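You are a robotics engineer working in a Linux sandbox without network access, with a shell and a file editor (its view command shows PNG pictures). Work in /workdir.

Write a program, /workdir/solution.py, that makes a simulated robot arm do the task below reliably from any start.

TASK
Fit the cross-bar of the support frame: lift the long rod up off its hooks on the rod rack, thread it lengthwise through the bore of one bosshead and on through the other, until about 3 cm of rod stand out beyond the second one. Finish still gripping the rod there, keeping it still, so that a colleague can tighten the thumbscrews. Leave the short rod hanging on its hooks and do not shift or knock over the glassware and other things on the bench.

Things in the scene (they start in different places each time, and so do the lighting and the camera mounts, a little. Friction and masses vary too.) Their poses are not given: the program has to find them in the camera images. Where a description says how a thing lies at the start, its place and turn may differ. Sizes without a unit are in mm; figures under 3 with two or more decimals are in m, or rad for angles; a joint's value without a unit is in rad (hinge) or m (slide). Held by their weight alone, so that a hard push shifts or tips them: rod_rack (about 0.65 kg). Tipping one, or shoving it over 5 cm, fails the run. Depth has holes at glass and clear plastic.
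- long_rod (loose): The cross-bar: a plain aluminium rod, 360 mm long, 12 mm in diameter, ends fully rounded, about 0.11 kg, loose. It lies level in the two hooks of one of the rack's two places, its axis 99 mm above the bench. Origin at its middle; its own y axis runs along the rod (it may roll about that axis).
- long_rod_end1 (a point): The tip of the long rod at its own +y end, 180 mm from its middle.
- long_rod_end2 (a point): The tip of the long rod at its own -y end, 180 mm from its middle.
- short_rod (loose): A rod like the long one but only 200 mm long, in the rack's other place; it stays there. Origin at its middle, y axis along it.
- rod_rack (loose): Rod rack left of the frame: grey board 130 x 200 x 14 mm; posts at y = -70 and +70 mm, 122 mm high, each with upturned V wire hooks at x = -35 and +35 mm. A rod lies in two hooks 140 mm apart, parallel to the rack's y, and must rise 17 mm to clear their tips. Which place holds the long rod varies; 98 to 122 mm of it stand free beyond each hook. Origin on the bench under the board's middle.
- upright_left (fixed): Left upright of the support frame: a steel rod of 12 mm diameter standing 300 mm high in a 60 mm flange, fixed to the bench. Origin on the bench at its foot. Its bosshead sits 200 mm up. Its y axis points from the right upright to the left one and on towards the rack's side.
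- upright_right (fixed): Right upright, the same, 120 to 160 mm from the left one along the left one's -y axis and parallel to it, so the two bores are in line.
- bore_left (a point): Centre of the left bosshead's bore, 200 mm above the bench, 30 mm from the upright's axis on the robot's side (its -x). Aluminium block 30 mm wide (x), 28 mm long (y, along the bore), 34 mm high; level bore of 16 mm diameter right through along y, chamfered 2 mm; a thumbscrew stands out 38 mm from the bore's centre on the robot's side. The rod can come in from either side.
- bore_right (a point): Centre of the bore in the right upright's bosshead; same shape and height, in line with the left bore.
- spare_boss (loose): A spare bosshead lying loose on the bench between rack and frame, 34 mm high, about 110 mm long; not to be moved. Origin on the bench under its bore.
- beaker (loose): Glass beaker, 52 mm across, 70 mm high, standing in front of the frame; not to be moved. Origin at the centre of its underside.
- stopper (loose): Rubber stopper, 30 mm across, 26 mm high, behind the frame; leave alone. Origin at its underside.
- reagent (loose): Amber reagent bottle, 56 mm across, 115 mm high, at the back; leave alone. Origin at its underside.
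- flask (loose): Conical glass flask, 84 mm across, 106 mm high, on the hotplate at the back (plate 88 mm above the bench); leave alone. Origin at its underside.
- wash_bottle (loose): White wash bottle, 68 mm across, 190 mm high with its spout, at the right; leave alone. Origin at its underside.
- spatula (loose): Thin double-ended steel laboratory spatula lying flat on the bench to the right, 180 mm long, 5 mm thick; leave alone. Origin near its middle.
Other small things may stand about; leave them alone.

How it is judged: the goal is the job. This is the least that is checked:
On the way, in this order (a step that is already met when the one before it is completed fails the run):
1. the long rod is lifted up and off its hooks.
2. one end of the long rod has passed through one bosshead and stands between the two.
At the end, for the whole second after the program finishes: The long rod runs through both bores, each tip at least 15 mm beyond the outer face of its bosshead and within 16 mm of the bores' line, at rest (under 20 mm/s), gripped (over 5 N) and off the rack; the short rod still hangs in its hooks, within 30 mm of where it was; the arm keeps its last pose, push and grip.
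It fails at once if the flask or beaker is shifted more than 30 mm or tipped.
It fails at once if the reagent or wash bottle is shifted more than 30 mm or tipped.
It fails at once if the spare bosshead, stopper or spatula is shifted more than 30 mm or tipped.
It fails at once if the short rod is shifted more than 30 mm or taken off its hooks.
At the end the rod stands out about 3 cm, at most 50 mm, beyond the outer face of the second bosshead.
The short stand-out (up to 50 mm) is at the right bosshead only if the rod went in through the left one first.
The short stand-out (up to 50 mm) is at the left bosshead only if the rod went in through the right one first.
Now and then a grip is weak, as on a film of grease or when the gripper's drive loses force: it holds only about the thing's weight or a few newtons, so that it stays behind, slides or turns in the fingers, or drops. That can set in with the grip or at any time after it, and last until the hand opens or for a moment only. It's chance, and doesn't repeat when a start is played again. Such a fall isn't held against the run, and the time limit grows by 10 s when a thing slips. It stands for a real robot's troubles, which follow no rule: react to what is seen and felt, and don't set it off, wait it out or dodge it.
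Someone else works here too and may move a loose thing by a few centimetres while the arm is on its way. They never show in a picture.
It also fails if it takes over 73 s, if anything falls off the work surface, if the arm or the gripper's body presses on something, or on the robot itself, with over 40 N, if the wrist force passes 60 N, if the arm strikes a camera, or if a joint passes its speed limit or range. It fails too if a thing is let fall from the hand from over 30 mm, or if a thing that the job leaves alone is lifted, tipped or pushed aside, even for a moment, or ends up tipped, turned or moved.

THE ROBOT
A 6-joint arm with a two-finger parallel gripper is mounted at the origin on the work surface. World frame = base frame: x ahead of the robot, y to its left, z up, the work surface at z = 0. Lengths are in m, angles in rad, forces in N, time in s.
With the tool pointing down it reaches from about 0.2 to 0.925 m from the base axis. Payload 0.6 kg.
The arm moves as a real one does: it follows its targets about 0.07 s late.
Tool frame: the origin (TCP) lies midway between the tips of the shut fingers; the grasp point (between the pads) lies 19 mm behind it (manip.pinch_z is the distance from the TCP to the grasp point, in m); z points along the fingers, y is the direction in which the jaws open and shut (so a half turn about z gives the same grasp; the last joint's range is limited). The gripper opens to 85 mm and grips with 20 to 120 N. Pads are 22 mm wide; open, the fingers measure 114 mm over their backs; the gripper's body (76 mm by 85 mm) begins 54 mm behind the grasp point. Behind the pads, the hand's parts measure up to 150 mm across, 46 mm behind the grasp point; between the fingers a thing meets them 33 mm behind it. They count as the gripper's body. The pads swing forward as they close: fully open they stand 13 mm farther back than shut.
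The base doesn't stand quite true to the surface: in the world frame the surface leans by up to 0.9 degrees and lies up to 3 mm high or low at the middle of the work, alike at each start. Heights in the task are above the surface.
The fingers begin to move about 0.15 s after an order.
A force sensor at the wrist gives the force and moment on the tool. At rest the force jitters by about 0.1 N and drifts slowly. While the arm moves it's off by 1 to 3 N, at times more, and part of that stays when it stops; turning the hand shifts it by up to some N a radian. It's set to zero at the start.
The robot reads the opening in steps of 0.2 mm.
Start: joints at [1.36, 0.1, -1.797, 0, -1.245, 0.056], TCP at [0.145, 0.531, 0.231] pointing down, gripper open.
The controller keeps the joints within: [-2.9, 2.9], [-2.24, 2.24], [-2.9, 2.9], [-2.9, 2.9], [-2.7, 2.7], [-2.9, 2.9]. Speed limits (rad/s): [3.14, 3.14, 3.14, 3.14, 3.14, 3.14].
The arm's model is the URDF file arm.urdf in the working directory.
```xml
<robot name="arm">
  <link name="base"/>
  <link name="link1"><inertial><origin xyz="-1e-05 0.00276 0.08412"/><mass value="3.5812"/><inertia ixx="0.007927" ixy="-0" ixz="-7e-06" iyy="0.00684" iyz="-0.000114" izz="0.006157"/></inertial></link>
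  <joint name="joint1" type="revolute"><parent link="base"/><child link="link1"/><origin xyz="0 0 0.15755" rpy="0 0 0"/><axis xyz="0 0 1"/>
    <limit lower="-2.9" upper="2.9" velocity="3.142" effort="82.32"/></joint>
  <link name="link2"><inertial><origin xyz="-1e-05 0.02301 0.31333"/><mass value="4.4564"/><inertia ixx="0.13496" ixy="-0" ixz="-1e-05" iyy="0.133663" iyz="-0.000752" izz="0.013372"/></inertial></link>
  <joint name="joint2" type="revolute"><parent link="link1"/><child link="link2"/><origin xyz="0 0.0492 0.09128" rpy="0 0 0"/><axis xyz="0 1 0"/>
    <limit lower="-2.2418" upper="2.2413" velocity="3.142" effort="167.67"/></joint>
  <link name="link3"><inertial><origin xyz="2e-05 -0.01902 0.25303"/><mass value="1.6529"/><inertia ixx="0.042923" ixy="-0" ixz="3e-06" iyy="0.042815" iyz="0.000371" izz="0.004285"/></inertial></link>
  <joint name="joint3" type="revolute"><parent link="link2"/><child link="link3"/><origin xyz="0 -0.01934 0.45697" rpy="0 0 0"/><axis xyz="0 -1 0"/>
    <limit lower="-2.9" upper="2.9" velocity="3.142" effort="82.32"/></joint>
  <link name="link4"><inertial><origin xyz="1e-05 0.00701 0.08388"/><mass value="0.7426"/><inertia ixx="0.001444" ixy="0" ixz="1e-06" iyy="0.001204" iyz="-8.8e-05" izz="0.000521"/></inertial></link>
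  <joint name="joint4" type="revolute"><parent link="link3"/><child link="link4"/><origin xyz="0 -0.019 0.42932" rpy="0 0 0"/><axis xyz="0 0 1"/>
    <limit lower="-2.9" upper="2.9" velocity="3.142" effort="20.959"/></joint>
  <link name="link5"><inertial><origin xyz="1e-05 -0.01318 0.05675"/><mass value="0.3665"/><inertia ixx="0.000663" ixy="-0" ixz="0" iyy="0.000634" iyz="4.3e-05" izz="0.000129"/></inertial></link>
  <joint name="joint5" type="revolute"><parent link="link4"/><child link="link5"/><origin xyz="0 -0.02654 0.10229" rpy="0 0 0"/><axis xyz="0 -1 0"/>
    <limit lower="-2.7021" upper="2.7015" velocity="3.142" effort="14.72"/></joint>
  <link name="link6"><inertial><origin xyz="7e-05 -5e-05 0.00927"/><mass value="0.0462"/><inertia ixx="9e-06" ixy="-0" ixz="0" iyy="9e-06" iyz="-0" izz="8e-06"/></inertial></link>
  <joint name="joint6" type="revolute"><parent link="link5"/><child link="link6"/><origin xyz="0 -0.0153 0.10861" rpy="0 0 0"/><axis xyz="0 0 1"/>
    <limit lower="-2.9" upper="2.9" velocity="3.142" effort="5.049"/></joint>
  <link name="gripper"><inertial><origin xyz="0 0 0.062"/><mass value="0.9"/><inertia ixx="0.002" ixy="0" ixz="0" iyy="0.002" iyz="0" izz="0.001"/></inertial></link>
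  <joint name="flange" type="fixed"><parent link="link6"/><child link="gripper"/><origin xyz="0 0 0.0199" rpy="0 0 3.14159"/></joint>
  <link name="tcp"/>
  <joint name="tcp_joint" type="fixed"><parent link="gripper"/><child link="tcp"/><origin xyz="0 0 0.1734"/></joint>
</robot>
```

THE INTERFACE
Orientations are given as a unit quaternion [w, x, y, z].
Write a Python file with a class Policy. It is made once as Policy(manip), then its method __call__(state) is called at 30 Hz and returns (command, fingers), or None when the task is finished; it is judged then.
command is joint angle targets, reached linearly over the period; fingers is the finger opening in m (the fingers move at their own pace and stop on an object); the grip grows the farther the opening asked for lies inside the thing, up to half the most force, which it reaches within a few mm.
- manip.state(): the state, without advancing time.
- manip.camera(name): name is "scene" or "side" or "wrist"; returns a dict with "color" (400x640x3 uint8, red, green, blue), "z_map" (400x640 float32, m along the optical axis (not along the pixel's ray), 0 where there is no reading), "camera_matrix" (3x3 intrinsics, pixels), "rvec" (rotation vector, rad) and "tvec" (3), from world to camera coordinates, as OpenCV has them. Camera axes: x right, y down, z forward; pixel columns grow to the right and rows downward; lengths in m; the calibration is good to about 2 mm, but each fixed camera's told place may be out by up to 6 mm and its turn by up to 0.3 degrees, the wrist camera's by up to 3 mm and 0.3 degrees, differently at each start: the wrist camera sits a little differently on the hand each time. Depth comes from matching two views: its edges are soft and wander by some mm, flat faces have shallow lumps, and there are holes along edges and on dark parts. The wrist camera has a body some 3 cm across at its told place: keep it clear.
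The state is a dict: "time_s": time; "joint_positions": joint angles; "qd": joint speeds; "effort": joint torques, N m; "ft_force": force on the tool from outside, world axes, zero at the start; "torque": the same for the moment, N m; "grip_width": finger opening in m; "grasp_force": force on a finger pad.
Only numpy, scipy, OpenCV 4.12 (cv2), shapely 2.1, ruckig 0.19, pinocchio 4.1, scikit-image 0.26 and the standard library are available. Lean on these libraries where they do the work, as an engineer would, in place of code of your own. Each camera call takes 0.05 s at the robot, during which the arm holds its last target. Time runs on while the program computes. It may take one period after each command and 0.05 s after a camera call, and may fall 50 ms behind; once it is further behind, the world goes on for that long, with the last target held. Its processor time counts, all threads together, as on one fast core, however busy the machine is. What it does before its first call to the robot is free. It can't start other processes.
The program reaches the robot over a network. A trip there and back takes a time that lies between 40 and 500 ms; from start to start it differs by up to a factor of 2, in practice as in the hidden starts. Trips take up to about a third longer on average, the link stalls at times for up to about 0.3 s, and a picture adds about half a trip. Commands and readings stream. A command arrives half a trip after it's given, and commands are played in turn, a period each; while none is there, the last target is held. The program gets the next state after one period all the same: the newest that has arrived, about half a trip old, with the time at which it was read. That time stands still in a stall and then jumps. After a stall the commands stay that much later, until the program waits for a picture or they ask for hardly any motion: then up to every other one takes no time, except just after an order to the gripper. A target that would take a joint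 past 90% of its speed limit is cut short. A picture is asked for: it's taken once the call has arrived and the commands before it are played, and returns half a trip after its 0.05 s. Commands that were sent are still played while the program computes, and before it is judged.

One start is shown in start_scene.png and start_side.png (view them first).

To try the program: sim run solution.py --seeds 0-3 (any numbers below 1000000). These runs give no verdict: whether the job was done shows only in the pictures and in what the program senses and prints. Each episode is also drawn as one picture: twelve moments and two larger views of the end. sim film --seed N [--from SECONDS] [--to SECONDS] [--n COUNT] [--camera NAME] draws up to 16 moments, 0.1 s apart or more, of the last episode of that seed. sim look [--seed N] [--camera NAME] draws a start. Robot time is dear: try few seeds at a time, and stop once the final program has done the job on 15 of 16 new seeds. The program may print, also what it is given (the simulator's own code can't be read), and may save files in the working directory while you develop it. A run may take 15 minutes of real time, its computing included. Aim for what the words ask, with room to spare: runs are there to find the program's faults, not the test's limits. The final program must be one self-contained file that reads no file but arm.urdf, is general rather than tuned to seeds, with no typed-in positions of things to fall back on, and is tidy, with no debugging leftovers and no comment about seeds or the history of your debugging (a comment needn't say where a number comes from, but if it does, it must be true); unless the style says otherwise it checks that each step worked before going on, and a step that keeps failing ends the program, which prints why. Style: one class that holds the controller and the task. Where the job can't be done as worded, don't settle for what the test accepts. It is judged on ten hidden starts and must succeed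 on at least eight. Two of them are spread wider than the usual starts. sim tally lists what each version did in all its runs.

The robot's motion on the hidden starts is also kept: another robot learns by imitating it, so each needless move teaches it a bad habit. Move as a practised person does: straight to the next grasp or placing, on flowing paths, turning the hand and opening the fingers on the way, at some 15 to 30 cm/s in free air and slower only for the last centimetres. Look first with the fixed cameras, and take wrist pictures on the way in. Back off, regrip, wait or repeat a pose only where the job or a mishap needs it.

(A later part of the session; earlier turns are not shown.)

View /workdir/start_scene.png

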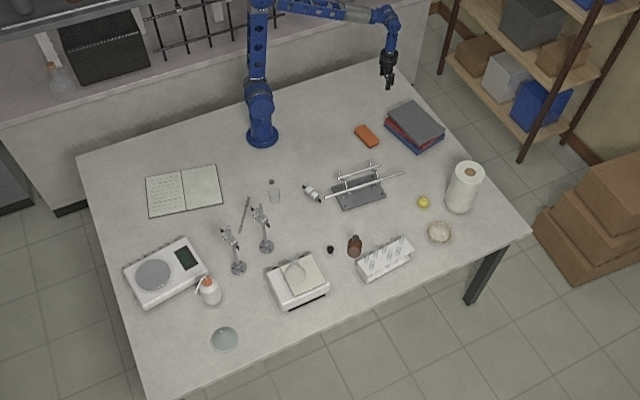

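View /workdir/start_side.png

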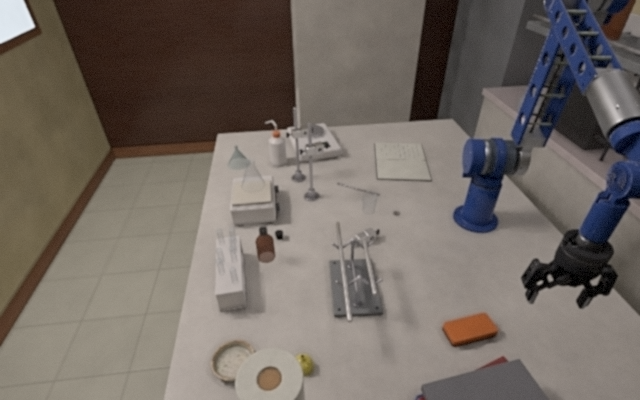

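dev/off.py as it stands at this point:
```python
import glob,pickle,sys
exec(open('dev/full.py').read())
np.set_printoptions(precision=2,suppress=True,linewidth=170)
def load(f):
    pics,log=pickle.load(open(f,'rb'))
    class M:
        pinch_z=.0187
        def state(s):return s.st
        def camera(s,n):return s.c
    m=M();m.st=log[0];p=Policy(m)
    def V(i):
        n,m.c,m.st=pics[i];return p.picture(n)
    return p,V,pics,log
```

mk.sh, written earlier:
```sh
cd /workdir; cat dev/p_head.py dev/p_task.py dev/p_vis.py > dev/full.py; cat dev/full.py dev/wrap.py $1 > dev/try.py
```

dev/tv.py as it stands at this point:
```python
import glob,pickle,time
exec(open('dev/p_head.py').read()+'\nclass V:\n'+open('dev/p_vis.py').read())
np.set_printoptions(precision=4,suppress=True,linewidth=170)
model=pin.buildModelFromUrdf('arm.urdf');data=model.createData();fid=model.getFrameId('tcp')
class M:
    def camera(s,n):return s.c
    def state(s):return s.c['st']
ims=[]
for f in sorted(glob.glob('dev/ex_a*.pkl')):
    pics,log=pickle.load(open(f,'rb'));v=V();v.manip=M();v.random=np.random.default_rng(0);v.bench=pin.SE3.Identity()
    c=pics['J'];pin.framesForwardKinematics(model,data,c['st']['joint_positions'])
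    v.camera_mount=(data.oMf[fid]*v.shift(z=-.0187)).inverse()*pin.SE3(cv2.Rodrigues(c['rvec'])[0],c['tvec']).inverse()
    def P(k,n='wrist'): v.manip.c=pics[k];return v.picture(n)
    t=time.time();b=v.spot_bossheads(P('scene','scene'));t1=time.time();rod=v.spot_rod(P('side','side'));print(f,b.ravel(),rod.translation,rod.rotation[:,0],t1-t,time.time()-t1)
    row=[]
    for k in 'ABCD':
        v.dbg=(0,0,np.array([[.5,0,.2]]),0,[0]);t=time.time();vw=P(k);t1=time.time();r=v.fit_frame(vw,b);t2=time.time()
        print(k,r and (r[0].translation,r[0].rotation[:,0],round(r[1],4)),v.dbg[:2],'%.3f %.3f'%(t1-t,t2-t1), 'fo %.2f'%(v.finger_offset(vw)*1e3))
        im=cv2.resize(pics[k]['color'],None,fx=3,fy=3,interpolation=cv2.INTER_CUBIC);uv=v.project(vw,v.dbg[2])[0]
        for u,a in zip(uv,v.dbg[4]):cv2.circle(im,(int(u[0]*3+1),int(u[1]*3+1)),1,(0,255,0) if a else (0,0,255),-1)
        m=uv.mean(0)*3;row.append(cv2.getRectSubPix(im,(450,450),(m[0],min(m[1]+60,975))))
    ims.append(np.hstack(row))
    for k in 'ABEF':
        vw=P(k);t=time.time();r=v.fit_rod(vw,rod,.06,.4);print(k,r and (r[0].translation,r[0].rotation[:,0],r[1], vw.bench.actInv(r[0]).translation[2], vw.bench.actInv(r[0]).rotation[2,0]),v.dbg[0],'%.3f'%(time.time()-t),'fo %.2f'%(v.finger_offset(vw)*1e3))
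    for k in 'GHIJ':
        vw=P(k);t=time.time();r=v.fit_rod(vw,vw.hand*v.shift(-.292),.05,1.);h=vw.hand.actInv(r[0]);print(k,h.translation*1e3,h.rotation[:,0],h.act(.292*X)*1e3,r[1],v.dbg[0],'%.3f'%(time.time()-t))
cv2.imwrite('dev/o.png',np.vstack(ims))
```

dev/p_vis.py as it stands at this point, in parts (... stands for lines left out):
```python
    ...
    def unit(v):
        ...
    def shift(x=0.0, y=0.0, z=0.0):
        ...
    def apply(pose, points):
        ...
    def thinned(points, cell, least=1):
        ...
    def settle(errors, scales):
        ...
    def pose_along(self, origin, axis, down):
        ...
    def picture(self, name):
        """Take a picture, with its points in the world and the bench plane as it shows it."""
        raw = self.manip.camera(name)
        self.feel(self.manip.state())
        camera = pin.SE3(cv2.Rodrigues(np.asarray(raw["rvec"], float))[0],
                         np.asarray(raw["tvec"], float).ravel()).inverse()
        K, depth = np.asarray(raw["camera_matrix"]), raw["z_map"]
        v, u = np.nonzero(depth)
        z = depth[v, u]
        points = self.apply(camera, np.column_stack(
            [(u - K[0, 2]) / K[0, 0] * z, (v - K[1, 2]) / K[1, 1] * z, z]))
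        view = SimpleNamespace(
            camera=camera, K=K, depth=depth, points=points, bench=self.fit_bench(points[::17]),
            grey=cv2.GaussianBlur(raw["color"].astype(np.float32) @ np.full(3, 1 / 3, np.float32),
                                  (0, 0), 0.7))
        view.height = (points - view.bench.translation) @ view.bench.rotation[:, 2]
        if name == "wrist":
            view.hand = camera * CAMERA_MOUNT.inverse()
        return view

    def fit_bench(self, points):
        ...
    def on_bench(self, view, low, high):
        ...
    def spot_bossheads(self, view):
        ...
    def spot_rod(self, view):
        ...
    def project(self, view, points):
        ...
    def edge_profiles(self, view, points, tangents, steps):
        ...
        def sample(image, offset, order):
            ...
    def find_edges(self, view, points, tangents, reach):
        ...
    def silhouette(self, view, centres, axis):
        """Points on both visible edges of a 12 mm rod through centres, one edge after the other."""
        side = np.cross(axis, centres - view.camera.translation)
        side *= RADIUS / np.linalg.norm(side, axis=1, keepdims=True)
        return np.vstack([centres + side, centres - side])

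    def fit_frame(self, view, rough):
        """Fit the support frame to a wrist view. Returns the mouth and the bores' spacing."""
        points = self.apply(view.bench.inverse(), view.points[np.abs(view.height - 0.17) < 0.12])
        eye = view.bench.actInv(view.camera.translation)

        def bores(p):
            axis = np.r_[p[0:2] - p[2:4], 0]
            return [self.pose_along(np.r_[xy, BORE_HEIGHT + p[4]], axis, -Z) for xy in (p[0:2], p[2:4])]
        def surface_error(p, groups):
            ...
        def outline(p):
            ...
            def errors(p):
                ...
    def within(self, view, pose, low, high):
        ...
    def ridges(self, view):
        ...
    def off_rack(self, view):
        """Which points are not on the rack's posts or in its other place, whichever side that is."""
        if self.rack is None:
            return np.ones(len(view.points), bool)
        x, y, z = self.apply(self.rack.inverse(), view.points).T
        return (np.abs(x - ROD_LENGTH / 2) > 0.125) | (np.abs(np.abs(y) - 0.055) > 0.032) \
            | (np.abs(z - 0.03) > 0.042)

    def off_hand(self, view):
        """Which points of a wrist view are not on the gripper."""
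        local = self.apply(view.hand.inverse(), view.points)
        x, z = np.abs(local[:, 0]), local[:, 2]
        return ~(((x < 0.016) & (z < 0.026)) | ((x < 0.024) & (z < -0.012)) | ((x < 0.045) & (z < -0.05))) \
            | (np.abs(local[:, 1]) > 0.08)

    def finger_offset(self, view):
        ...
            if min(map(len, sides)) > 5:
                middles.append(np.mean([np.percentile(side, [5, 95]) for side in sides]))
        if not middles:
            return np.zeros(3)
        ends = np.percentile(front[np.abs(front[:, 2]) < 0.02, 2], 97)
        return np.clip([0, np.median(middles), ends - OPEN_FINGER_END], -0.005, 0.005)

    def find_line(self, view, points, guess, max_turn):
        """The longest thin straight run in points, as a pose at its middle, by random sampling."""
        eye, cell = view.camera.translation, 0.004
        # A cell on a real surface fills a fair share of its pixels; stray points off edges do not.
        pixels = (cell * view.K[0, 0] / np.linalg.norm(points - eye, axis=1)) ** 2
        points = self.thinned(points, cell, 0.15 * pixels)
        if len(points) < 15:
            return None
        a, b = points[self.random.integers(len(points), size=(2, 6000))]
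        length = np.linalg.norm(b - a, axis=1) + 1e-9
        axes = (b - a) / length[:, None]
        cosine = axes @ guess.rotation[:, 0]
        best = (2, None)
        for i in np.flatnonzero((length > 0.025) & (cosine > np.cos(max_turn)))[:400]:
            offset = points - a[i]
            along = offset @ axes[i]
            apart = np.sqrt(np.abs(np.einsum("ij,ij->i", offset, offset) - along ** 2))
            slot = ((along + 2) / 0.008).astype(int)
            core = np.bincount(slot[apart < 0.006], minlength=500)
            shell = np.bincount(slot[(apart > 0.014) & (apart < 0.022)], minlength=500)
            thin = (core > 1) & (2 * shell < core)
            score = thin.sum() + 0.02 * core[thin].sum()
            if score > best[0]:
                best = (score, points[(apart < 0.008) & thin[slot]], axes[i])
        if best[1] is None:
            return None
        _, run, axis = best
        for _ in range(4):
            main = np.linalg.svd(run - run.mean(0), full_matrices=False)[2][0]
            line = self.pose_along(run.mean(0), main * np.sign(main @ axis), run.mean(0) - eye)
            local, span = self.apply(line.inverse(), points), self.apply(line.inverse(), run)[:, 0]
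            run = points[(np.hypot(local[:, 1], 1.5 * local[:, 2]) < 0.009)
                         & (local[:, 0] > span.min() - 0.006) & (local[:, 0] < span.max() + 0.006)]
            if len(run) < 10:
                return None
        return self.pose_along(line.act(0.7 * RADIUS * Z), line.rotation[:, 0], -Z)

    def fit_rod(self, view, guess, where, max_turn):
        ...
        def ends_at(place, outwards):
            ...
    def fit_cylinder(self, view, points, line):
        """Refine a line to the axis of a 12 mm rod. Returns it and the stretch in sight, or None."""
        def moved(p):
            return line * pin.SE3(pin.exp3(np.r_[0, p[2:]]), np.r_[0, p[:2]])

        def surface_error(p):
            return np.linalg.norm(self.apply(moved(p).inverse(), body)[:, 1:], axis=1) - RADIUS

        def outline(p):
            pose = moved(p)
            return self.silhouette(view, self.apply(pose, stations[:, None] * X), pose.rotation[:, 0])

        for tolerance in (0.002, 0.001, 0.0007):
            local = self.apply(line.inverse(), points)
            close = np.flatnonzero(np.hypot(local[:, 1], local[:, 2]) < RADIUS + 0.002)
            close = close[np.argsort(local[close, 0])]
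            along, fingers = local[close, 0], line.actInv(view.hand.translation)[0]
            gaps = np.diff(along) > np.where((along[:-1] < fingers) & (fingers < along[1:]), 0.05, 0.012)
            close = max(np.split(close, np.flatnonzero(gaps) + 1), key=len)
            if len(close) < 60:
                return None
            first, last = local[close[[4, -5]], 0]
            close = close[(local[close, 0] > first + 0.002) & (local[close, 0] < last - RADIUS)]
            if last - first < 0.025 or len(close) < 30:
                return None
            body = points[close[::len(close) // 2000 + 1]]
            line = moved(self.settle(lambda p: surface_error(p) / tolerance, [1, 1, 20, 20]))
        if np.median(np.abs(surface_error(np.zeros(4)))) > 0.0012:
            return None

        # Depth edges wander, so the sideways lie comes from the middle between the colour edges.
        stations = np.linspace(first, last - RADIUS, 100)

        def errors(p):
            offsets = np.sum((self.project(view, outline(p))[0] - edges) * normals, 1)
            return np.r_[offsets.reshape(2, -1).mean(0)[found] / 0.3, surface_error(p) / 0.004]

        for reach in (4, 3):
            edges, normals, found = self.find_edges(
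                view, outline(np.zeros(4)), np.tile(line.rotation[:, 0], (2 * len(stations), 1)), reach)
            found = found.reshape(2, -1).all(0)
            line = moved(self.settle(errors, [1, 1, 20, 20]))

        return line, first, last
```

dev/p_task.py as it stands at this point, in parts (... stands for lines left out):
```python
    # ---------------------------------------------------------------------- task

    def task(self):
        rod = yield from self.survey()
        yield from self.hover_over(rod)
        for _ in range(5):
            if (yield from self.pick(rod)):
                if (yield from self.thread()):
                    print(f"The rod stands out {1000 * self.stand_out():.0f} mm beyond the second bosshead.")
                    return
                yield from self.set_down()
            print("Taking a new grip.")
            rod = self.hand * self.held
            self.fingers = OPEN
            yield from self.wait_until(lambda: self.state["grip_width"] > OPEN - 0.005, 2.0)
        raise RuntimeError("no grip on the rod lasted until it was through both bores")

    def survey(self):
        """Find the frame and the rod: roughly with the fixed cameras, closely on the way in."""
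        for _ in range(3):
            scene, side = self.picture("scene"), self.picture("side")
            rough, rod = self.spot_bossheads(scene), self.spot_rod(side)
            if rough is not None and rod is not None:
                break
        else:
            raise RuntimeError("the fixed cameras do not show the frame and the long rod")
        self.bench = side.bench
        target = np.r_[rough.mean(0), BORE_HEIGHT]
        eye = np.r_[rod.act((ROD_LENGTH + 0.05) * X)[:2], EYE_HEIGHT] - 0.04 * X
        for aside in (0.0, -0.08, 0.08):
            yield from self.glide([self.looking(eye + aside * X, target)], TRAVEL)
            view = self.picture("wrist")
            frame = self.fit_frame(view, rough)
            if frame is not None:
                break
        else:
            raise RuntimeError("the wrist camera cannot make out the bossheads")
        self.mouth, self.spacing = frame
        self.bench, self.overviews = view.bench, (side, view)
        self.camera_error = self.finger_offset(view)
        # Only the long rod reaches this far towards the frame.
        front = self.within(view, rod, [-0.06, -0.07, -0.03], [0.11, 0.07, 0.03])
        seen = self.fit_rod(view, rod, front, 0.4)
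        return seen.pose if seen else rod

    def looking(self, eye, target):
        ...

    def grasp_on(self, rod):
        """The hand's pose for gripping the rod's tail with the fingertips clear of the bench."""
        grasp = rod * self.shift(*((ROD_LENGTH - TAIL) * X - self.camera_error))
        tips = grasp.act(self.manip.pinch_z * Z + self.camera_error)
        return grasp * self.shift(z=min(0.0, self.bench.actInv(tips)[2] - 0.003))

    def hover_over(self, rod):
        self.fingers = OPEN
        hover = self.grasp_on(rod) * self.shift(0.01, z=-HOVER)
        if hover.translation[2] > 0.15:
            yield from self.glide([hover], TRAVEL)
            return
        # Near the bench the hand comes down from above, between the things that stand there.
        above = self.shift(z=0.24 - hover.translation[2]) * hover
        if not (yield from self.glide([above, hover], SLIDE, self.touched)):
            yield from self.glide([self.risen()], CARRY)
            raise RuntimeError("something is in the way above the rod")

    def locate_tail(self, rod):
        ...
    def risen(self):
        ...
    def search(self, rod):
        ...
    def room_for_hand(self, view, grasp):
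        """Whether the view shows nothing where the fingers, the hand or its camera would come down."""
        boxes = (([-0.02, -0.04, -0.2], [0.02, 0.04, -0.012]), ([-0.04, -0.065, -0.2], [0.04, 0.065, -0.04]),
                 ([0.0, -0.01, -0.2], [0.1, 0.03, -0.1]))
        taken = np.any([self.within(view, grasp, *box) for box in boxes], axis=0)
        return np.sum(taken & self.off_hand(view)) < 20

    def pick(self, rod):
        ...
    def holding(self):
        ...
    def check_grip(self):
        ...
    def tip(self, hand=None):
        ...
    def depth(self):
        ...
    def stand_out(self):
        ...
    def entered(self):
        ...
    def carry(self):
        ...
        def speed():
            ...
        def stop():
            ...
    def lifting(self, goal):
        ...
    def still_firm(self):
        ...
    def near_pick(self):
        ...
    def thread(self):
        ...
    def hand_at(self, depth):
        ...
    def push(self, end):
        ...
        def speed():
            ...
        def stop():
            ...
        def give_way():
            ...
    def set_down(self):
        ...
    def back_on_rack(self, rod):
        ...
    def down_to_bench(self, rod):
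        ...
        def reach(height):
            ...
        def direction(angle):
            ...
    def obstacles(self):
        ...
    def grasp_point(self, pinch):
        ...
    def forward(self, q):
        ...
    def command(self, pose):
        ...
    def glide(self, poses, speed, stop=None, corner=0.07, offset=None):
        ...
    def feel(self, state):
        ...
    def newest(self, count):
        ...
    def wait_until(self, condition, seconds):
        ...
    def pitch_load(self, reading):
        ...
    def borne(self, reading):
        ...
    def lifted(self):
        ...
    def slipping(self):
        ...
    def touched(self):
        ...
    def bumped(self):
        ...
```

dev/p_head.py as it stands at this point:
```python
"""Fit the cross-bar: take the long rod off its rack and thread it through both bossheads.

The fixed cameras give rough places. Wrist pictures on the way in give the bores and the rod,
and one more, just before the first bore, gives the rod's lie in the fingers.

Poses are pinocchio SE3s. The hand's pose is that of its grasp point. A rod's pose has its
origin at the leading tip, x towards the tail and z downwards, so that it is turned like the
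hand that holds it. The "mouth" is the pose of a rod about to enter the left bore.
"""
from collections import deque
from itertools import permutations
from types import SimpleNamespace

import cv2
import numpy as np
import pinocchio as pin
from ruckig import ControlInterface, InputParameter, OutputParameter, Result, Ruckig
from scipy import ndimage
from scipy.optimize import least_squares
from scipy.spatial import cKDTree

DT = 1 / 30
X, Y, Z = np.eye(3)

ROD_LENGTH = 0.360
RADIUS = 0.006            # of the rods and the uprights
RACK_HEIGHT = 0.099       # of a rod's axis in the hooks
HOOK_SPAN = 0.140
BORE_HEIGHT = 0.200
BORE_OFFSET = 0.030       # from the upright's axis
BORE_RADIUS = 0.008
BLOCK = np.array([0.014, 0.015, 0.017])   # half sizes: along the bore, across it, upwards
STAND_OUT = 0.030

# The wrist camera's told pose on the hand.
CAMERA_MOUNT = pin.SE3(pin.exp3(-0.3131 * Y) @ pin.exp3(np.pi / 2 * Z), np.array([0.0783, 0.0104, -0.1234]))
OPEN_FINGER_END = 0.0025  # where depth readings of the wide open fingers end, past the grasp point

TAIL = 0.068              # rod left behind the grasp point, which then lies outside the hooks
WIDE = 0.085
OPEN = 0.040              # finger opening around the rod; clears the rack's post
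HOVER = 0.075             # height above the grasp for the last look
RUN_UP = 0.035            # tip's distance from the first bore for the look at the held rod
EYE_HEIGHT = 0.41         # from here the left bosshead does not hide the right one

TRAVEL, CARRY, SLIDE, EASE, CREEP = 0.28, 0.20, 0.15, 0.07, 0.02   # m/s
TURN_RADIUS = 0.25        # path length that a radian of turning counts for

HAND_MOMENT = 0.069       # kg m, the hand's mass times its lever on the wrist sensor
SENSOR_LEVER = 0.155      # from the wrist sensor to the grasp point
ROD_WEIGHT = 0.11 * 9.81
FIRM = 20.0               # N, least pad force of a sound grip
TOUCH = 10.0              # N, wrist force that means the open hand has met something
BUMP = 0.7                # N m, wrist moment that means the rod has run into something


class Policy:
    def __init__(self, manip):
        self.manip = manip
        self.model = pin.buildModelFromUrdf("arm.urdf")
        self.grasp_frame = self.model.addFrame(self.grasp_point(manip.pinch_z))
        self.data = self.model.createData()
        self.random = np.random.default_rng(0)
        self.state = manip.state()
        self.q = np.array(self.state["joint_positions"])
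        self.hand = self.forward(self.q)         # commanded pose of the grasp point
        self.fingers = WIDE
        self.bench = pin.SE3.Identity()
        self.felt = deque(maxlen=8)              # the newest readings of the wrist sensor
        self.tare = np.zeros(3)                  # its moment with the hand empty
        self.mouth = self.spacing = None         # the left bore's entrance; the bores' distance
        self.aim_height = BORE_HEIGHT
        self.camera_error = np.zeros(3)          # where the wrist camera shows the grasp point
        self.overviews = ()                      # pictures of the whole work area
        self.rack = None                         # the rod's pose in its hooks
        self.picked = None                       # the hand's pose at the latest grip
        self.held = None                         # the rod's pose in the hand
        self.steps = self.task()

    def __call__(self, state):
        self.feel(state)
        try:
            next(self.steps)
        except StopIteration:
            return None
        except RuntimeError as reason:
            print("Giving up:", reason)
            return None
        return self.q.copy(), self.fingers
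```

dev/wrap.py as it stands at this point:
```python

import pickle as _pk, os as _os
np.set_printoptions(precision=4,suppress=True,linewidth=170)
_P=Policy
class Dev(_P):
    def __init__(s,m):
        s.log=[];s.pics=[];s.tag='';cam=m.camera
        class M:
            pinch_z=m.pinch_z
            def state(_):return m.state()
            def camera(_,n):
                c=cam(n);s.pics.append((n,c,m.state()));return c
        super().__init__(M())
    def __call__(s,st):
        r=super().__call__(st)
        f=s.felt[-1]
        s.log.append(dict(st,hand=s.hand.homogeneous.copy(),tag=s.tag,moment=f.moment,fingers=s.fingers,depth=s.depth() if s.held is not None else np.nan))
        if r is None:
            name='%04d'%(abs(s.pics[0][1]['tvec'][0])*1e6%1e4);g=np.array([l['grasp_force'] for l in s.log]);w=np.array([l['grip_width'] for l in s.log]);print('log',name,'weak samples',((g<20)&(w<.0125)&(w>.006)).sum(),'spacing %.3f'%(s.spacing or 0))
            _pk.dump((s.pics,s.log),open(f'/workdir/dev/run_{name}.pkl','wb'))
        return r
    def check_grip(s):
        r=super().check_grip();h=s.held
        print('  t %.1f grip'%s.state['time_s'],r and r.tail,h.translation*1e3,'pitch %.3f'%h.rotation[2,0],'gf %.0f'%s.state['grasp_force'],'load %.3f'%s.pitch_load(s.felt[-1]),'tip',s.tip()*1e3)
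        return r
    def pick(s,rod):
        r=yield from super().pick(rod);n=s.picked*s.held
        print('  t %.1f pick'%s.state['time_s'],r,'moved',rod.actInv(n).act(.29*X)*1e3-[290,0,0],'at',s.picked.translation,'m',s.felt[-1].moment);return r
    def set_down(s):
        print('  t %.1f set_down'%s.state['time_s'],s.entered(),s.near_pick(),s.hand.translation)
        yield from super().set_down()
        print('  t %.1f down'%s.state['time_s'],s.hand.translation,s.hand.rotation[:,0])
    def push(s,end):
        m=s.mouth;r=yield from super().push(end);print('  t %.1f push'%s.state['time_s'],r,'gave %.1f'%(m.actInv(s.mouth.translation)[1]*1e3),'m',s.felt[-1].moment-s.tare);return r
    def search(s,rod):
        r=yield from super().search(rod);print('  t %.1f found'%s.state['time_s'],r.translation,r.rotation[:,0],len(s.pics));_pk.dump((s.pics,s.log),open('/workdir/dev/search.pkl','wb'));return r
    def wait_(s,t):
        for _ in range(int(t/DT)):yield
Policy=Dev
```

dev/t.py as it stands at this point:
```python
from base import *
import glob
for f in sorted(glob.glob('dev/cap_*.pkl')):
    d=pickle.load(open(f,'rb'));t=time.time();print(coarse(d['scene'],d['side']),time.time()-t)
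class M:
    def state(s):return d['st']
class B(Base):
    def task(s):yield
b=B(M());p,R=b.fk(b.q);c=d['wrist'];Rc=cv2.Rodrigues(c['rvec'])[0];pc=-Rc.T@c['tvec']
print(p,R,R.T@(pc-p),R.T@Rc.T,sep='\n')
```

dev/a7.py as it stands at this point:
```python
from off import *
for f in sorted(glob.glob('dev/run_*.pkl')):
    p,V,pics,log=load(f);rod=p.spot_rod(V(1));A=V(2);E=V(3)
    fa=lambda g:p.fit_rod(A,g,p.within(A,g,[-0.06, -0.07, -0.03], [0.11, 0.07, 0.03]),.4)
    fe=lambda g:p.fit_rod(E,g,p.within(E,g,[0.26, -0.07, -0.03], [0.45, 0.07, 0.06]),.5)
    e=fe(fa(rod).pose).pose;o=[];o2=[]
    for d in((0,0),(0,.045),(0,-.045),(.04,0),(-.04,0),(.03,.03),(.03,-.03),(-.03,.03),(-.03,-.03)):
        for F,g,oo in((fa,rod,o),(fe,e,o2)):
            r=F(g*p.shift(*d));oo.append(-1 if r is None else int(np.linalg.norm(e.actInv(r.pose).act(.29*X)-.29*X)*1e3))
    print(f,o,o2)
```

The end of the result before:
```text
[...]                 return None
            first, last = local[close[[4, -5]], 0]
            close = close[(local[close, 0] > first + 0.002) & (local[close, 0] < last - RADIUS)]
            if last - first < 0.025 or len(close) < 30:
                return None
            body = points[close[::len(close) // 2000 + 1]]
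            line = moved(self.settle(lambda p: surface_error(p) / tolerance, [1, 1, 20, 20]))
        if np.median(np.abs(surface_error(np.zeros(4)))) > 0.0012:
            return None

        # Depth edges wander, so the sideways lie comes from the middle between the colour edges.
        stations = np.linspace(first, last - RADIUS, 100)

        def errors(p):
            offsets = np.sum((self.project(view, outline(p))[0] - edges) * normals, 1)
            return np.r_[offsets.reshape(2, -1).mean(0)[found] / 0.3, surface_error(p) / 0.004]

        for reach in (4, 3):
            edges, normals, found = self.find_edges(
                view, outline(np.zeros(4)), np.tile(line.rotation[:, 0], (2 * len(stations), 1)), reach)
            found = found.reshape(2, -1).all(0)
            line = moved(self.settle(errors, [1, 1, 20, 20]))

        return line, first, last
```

```bash
cd /workdir; python - <<'E'
s=open('dev/p_vis.py').read()
s=s.replace('''            view.hand = camera * CAMERA_MOUNT.inverse()
''','''            if self.mount is None:
                self.mount = self.forward(np.asarray(self.state["joint_positions"])).actInv(camera)
            view.hand = camera * self.mount.inverse()
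''')
s=s.replace('''        eye, cell = view.camera.translation, 0.004
        # A cell on a real surface fills a fair share of its pixels; stray points off edges do not.
        pixels = (cell * view.K[0, 0] / np.linalg.norm(points - eye, axis=1)) ** 2
        points = self.thinned(points, cell, 0.15 * pixels)
''','''        eye, points = view.camera.translation, self.solid(view, points)
''')
s=s.replace('''    def find_line(''','''    def solid(self, view, points, cell=0.004):
        """Points thinned to cells that fill a fair share of their pixels, as strays off edges do not."""
        pixels = (cell * view.K[0, 0] / np.linalg.norm(points - view.camera.translation, axis=1)) ** 2
        return self.thinned(points, cell, 0.15 * pixels)

    def find_line(''')
s=s.replace('''        return (np.abs(x - ROD_LENGTH / 2) > 0.125) | (np.abs(np.abs(y) - 0.055) > 0.032) \\
            | (np.abs(z - 0.03) > 0.042)
''','''        alongside = (np.abs(x - ROD_LENGTH / 2) < 0.125) & (np.abs(y) > 0.023) & (np.abs(y) < 0.087)
        return ~(alongside & (z > -0.012) & (z < 0.072))
''').replace("not on the rack's posts or in its other place, whichever side that is","not on the short rod or the rack's brace, on whichever side they are")
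s=s.replace('''        x, z = np.abs(local[:, 0]), local[:, 2]
        return ~(((x < 0.016) & (z < 0.026)) | ((x < 0.024) & (z < -0.012)) | ((x < 0.045) & (z < -0.05))) \\
            | (np.abs(local[:, 1]) > 0.08)
''','''        x, y, z = np.abs(local[:, 0]), np.abs(local[:, 1]), local[:, 2]
        pads, links, body = (x < 0.016) & (z < 0.026), (x < 0.024) & (z < -0.012), (x < 0.045) & (z < -0.05)
        return ~((pads | links | body) & (y < 0.08))
''')
s=s.replace('''        """Fit the support frame to a wrist view. Returns the mouth and the bores' spacing."""''','''        """Fit the support frame to a wrist view. Returns the mouth and the bores' spacing, or None.

        The unknowns p are the bench x, y of the left and the right bore, and an error in their height.
        """''')
s=s.replace("        return line, first, last\n","        return line, first, last\n").replace("[1, 1, 20, 20]))\n\n        return line","[1, 1, 20, 20]))\n        return line")
open('dev/p_vis.py','w').write(s)
s=open('dev/p_task.py').read()
s=s.replace("CAMERA_MOUNT.inverse()","self.mount.inverse()")
s=s.replace('''        self.camera_error = self.finger_offset(view)
''','')
s=s.replace('''        self.bench = side.bench
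''','''        self.bench = side.bench
        self.camera_error = self.finger_offset(self.picture("wrist"))
''')
s=s.replace('''        return seen.pose if seen else rod
''','''        plausible = seen and np.linalg.norm(rod.actInv(seen.pose).act(ROD_LENGTH * X) - ROD_LENGTH * X) < 0.07
        return seen.pose if plausible else rod
''')
s=s.replace("np.sum(taken & self.off_hand(view)) < 20","len(self.solid(view, view.points[taken & self.off_hand(view)])) < 5")
s=s.replace('''    def hover_over(self, rod):
''','''    def hover_over(self, rod):
        """Go to just above the rod's tail, narrowing the fingers on the way."""
''').replace('''    def task(self):
''','''    def task(self):
        """The whole job, as a generator that yields once for each control period."""
''')
open('dev/p_task.py','w').write(s)
s=open('dev/p_head.py').read()
a=s.index("# The wrist camera's told");b=s.index("OPEN_FINGER_END");s=s[:a]+s[b:]
s=s.replace("        self.camera_error =","        self.mount = None                        # the wrist camera's told pose on the hand\n        self.camera_error =")
s=s.replace("class Policy:\n",'class Policy:\n    """The task, its controller and its vision."""\n\n')
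open('dev/p_head.py','w').write(s)
s=open('dev/wrap.py').read()
s=s.replace("    def wait_(",'''    def task(s):
        yield from super().task()
        s.picture('scene');s.picture('side')
    def wait_(''')
open('dev/wrap.py','w').write(s)
E
sh dev/mk.sh; awk 'length>112' dev/full.py; mkdir -p dev/old; mv dev/run_* dev/old; sim run dev/try.py --seeds 30-37 | grep -v drawn
cat > dev/e.py <<'E'
from off import *
ims=[]
for f in sorted(glob.glob('dev/run_*.pkl')):
    p,V,pics,log=load(f);V(2);sc=V(0);b=p.spot_bossheads(sc);rod=p.spot_rod(V(1));col=[]
    for i,c,r in((len(pics)-2,np.r_[b.mean(0),.2],(60,45)),(0,rod.act(.18*X),(60,45)),(len(pics)-2,rod.act(.18*X),(60,45))):
        uv=p.project(sc,c[None])[0][0];col.append(cv2.resize(cv2.getRectSubPix(pics[i][1]['color'][...,::-1].copy(),(r[0]*2,r[1]*2),tuple(uv)),None,fx=3.8,fy=3.8,interpolation=cv2.INTER_CUBIC))
    ims.append(np.vstack([col[0],cv2.addWeighted(col[1],.5,col[2],.5,0)]))
cv2.imwrite('dev/o.png',np.vstack([np.hstack(ims[i:i+4]) for i in range(0,len(ims),4)]))
E
python dev/e.py
```

View /workdir/dev/o.png

```text
        return [self.bench * self.pose_along(grips[best], axes[best], -Z) for grips, axes in hands[2::2] + hands[-1:]]
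seed 30: ran (15.52 s, 0.36 s of it while the program computed)
  peaks (forces smoothed over 0.04 s; joint_speed as a share of its limit): {'wrist_N': 2.0, 'joint_speed': 0.24}
  printed:
      t 7.0 pick True moved [-1.0807 -1.2722  1.5201] at [0.5148 0.2732 0.0983] m [-0.1728 -0.0207 -0.0245]
      t 8.8 grip True [-291.2206    1.4809    3.579 ] pitch -0.017 gf 58 load 0.148 tip [35.7837  2.4505  2.0856]
      t 13.3 push True gave 2.0 m [-0.0162  0.1388 -0.0101]
      t 13.6 grip True [-291.4177   -0.2985    3.1812] pitch -0.016 gf 58 load 0.157 tip [-183.6588   -1.7798   -0.1284]
    The rod stands out 30 mm beyond the second bosshead.
    log 0489 weak samples 0 spacing 0.125
seed 31: ran (15.71 s, 0.39 s of it while the program computed)
  peaks (forces smoothed over 0.04 s; joint_speed as a share of its limit): {'wrist_N': 1.72, 'joint_speed': 0.23}
  printed:
      t 6.7 pick True moved [-1.9838 -2.7268  1.4195] at [0.4365 0.2592 0.1008] m [-0.126  -0.0179 -0.0326]
      t 8.5 grip True [-291.1559    0.5122    2.8702] pitch -0.013 gf 58 load 0.150 tip [35.855  -0.4975  3.8258]
      t 13.4 push True gave -2.0 m [-0.007   0.1157  0.0004]
      t 13.7 grip True [-291.0466   -0.2473    2.9571] pitch -0.014 gf 58 load 0.148 tip [-216.7265   -0.7592   -0.7669]
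    The rod stands out 30 mm beyond the second bosshead.
    log 7020 weak samples 0 spacing 0.159
seed 32: ran (15.15 s, 0.38 s of it while the program computed)
  peaks (forces smoothed over 0.04 s; joint_speed as a share of its limit): {'wrist_N': 2.06, 'joint_speed': 0.23}
  printed:
      t 6.3 pick True moved [-0.4143 -2.1217  0.1471] at [0.5577 0.3035 0.0998] m [-0.0805 -0.0316 -0.0412]
      t 8.5 grip True [-290.9272   -2.4874    2.3461] pitch -0.016 gf 58 load 0.122 tip [36.0792 -0.6807  4.0862]
      t 13.0 push True gave 0.0 m [-0.0081  0.1251 -0.0073]
      t 13.4 grip True [-291.2058   -2.5604    2.5897] pitch -0.016 gf 58 load 0.154 tip [-179.4731   -0.0716   -0.2709]
    The rod stands out 30 mm beyond the second bosshead.
    log 6375 weak samples 0 spacing 0.121
seed 33: ran (22.89 s, 0.6 s of it while the program computed)
  peaks (forces smoothed over 0.04 s; joint_speed as a share of its limit): {'wrist_N': 18.65, 'joint_speed': 0.27}
  printed:
      t 6.8 pick True moved [ 3.6847 -3.672  -0.3677] at [0.5509 0.3451 0.1002] m [-0.0468 -0.0042 -0.027 ]
      t 9.3 grip True [-291.1382   -0.8987    5.1978] pitch -0.018 gf 58 load 0.163 tip [35.8626  0.0457  6.3005]
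      t 12.8 push False gave 1.4 m [ 0.0098  2.0546 -0.0268]
    The tip is blocked; drawing back.
      t 13.8 grip True [-290.9002   -0.971     4.9504] pitch -0.018 gf 58 load 0.123 tip [-118.1357   -5.0726   -0.3969]
      t 14.6 push False gave -2.0 m [0.1309 3.1014 0.2235]
    The tip is blocked; drawing back.
      t 15.5 grip True [-291.1338   -2.0007    3.5499] pitch -0.013 gf 58 load 0.090 tip [-114.7588    8.9838   -1.415 ]
      t 16.2 push False gave -0.4 m [-0.8547  0.2698 -0.7329]
    The tip is blocked; drawing back.
      t 17.1 grip True [-291.0667    9.2129    1.6279] pitch -0.007 gf 61 load -0.000 tip [-113.2628    6.2521    3.4531]
      t 18.0 push False gave 5.0 m [-0.5482  0.7287 -0.4475]
    The tip is blocked; drawing back.
      t 18.9 grip True [-291.0047    3.5798    6.7318] pitch -0.024 gf 59 load 0.166 tip [-109.0074   -5.8007   -5.0455]
      t 19.8 push False gave 1.0 m [0.0423 0.5445 0.0831]
      t 20.0 grip True [-291.1028   -2.7378   -0.6482] pitch 0.001 gf 58 load -0.037 tip [-139.8717   -5.9633   -7.5513]
      t 20.8 push False gave -2.2 m [0.1013 1.7241 0.2492]
    The tip is blocked; drawing back.
    Giving up: the tip keeps missing the bore
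    log 4227 weak samples 0 spacing 0.145
seed 34: ran (15.12 s, 0.33 s of it while the program computed)
  peaks (forces smoothed over 0.04 s; joint_speed as a share of its limit): {'wrist_N': 1.82, 'joint_speed': 0.24}
  printed:
      t 6.5 pick True moved [-0.9302 -2.128   1.9935] at [0.5512 0.3258 0.0989] m [ 0.0012 -0.0101  0.0073]
      t 8.8 grip True [-291.0253   -1.2474    1.2191] pitch -0.015 gf 58 load 0.141 tip [35.9737  1.0858  3.0336]
      t 13.1 push True gave 0.0 m [-0.0152  0.1171 -0.0001]
      t 13.3 grip True [-291.0149   -1.8358    0.8579] pitch -0.014 gf 58 load 0.140 tip [-185.753    -0.59     -0.8601]
    The rod stands out 30 mm beyond the second bosshead.
    log 8641 weak samples 0 spacing 0.128
seed 35: ran (16.31 s, 0.42 s of it while the program computed)
  peaks (forces smoothed over 0.04 s; joint_speed as a share of its limit): {'wrist_N': 2.17, 'joint_speed': 0.26}
  printed:
      t 6.4 pick True moved [ 1.8915 -0.6344  3.2099] at [0.5032 0.3721 0.0994] m [-0.0973  0.0242 -0.0115]
      t 7.2 grip True [-289.8813    1.4989   23.671 ] pitch -0.082 gf 58 load 0.141 tip [184.4571 178.4073 104.6787]
      t 9.6 grip True [-289.8692    0.5977   24.6068] pitch -0.085 gf 58 load 0.166 tip [34.942  -0.9007  0.3725]
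      t 14.1 push True gave 3.0 m [-0.0137  0.1661 -0.007 ]
      t 14.3 grip True [-289.5782    1.5928   24.7829] pitch -0.086 gf 58 load 0.177 tip [-216.5794    0.995    -0.5655]
    The rod stands out 30 mm beyond the second bosshead.
    log 7209 weak samples 6 spacing 0.159
seed 36: ran (16.12 s, 0.38 s of it while the program computed)
  peaks (forces smoothed over 0.04 s; joint_speed as a share of its limit): {'wrist_N': 1.57, 'joint_speed': 0.26}
  printed:
      t 7.0 pick True moved [ 0.0309 -2.2519  1.0691] at [0.5013 0.3777 0.1007] m [-0.0906 -0.0218 -0.0158]
      t 9.2 grip True [-291.2632    0.2709    4.2675] pitch -0.014 gf 58 load 0.132 tip [35.7399  0.3046  3.0728]
      t 13.8 push True gave 0.0 m [-0.0008  0.0986  0.0031]
      t 14.1 grip True [-291.4398    1.083     3.0629] pitch -0.011 gf 58 load 0.129 tip [-198.0851    0.8128   -0.7523]
    The rod stands out 30 mm beyond the second bosshead.
    log 3371 weak samples 1 spacing 0.140
seed 37: ran (17.04 s, 0.36 s of it while the program computed)
  peaks (forces smoothed over 0.04 s; joint_speed as a share of its limit): {'wrist_N': 1.83, 'joint_speed': 0.24}
  printed:
      t 6.9 pick True moved [-4.8074 -1.7453  1.6129] at [0.5271 0.4312 0.1004] m [-0.0561 -0.0522  0.0076]
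      t 10.1 grip True [-291.2917   -2.1087    3.7993] pitch -0.015 gf 58 load 0.157 tip [35.7065 -0.2617  3.4798]
      t 14.6 push True gave 0.0 m [0.0009 0.1214 0.0016]
      t 15.0 grip True [-291.2068   -2.2135    3.6082] pitch -0.014 gf 58 load 0.154 tip [-195.1557   -0.1057   -0.0292]
    The rod stands out 30 mm beyond the second bosshead.
    log 1314 weak samples 1 spacing 0.137
8 run
```

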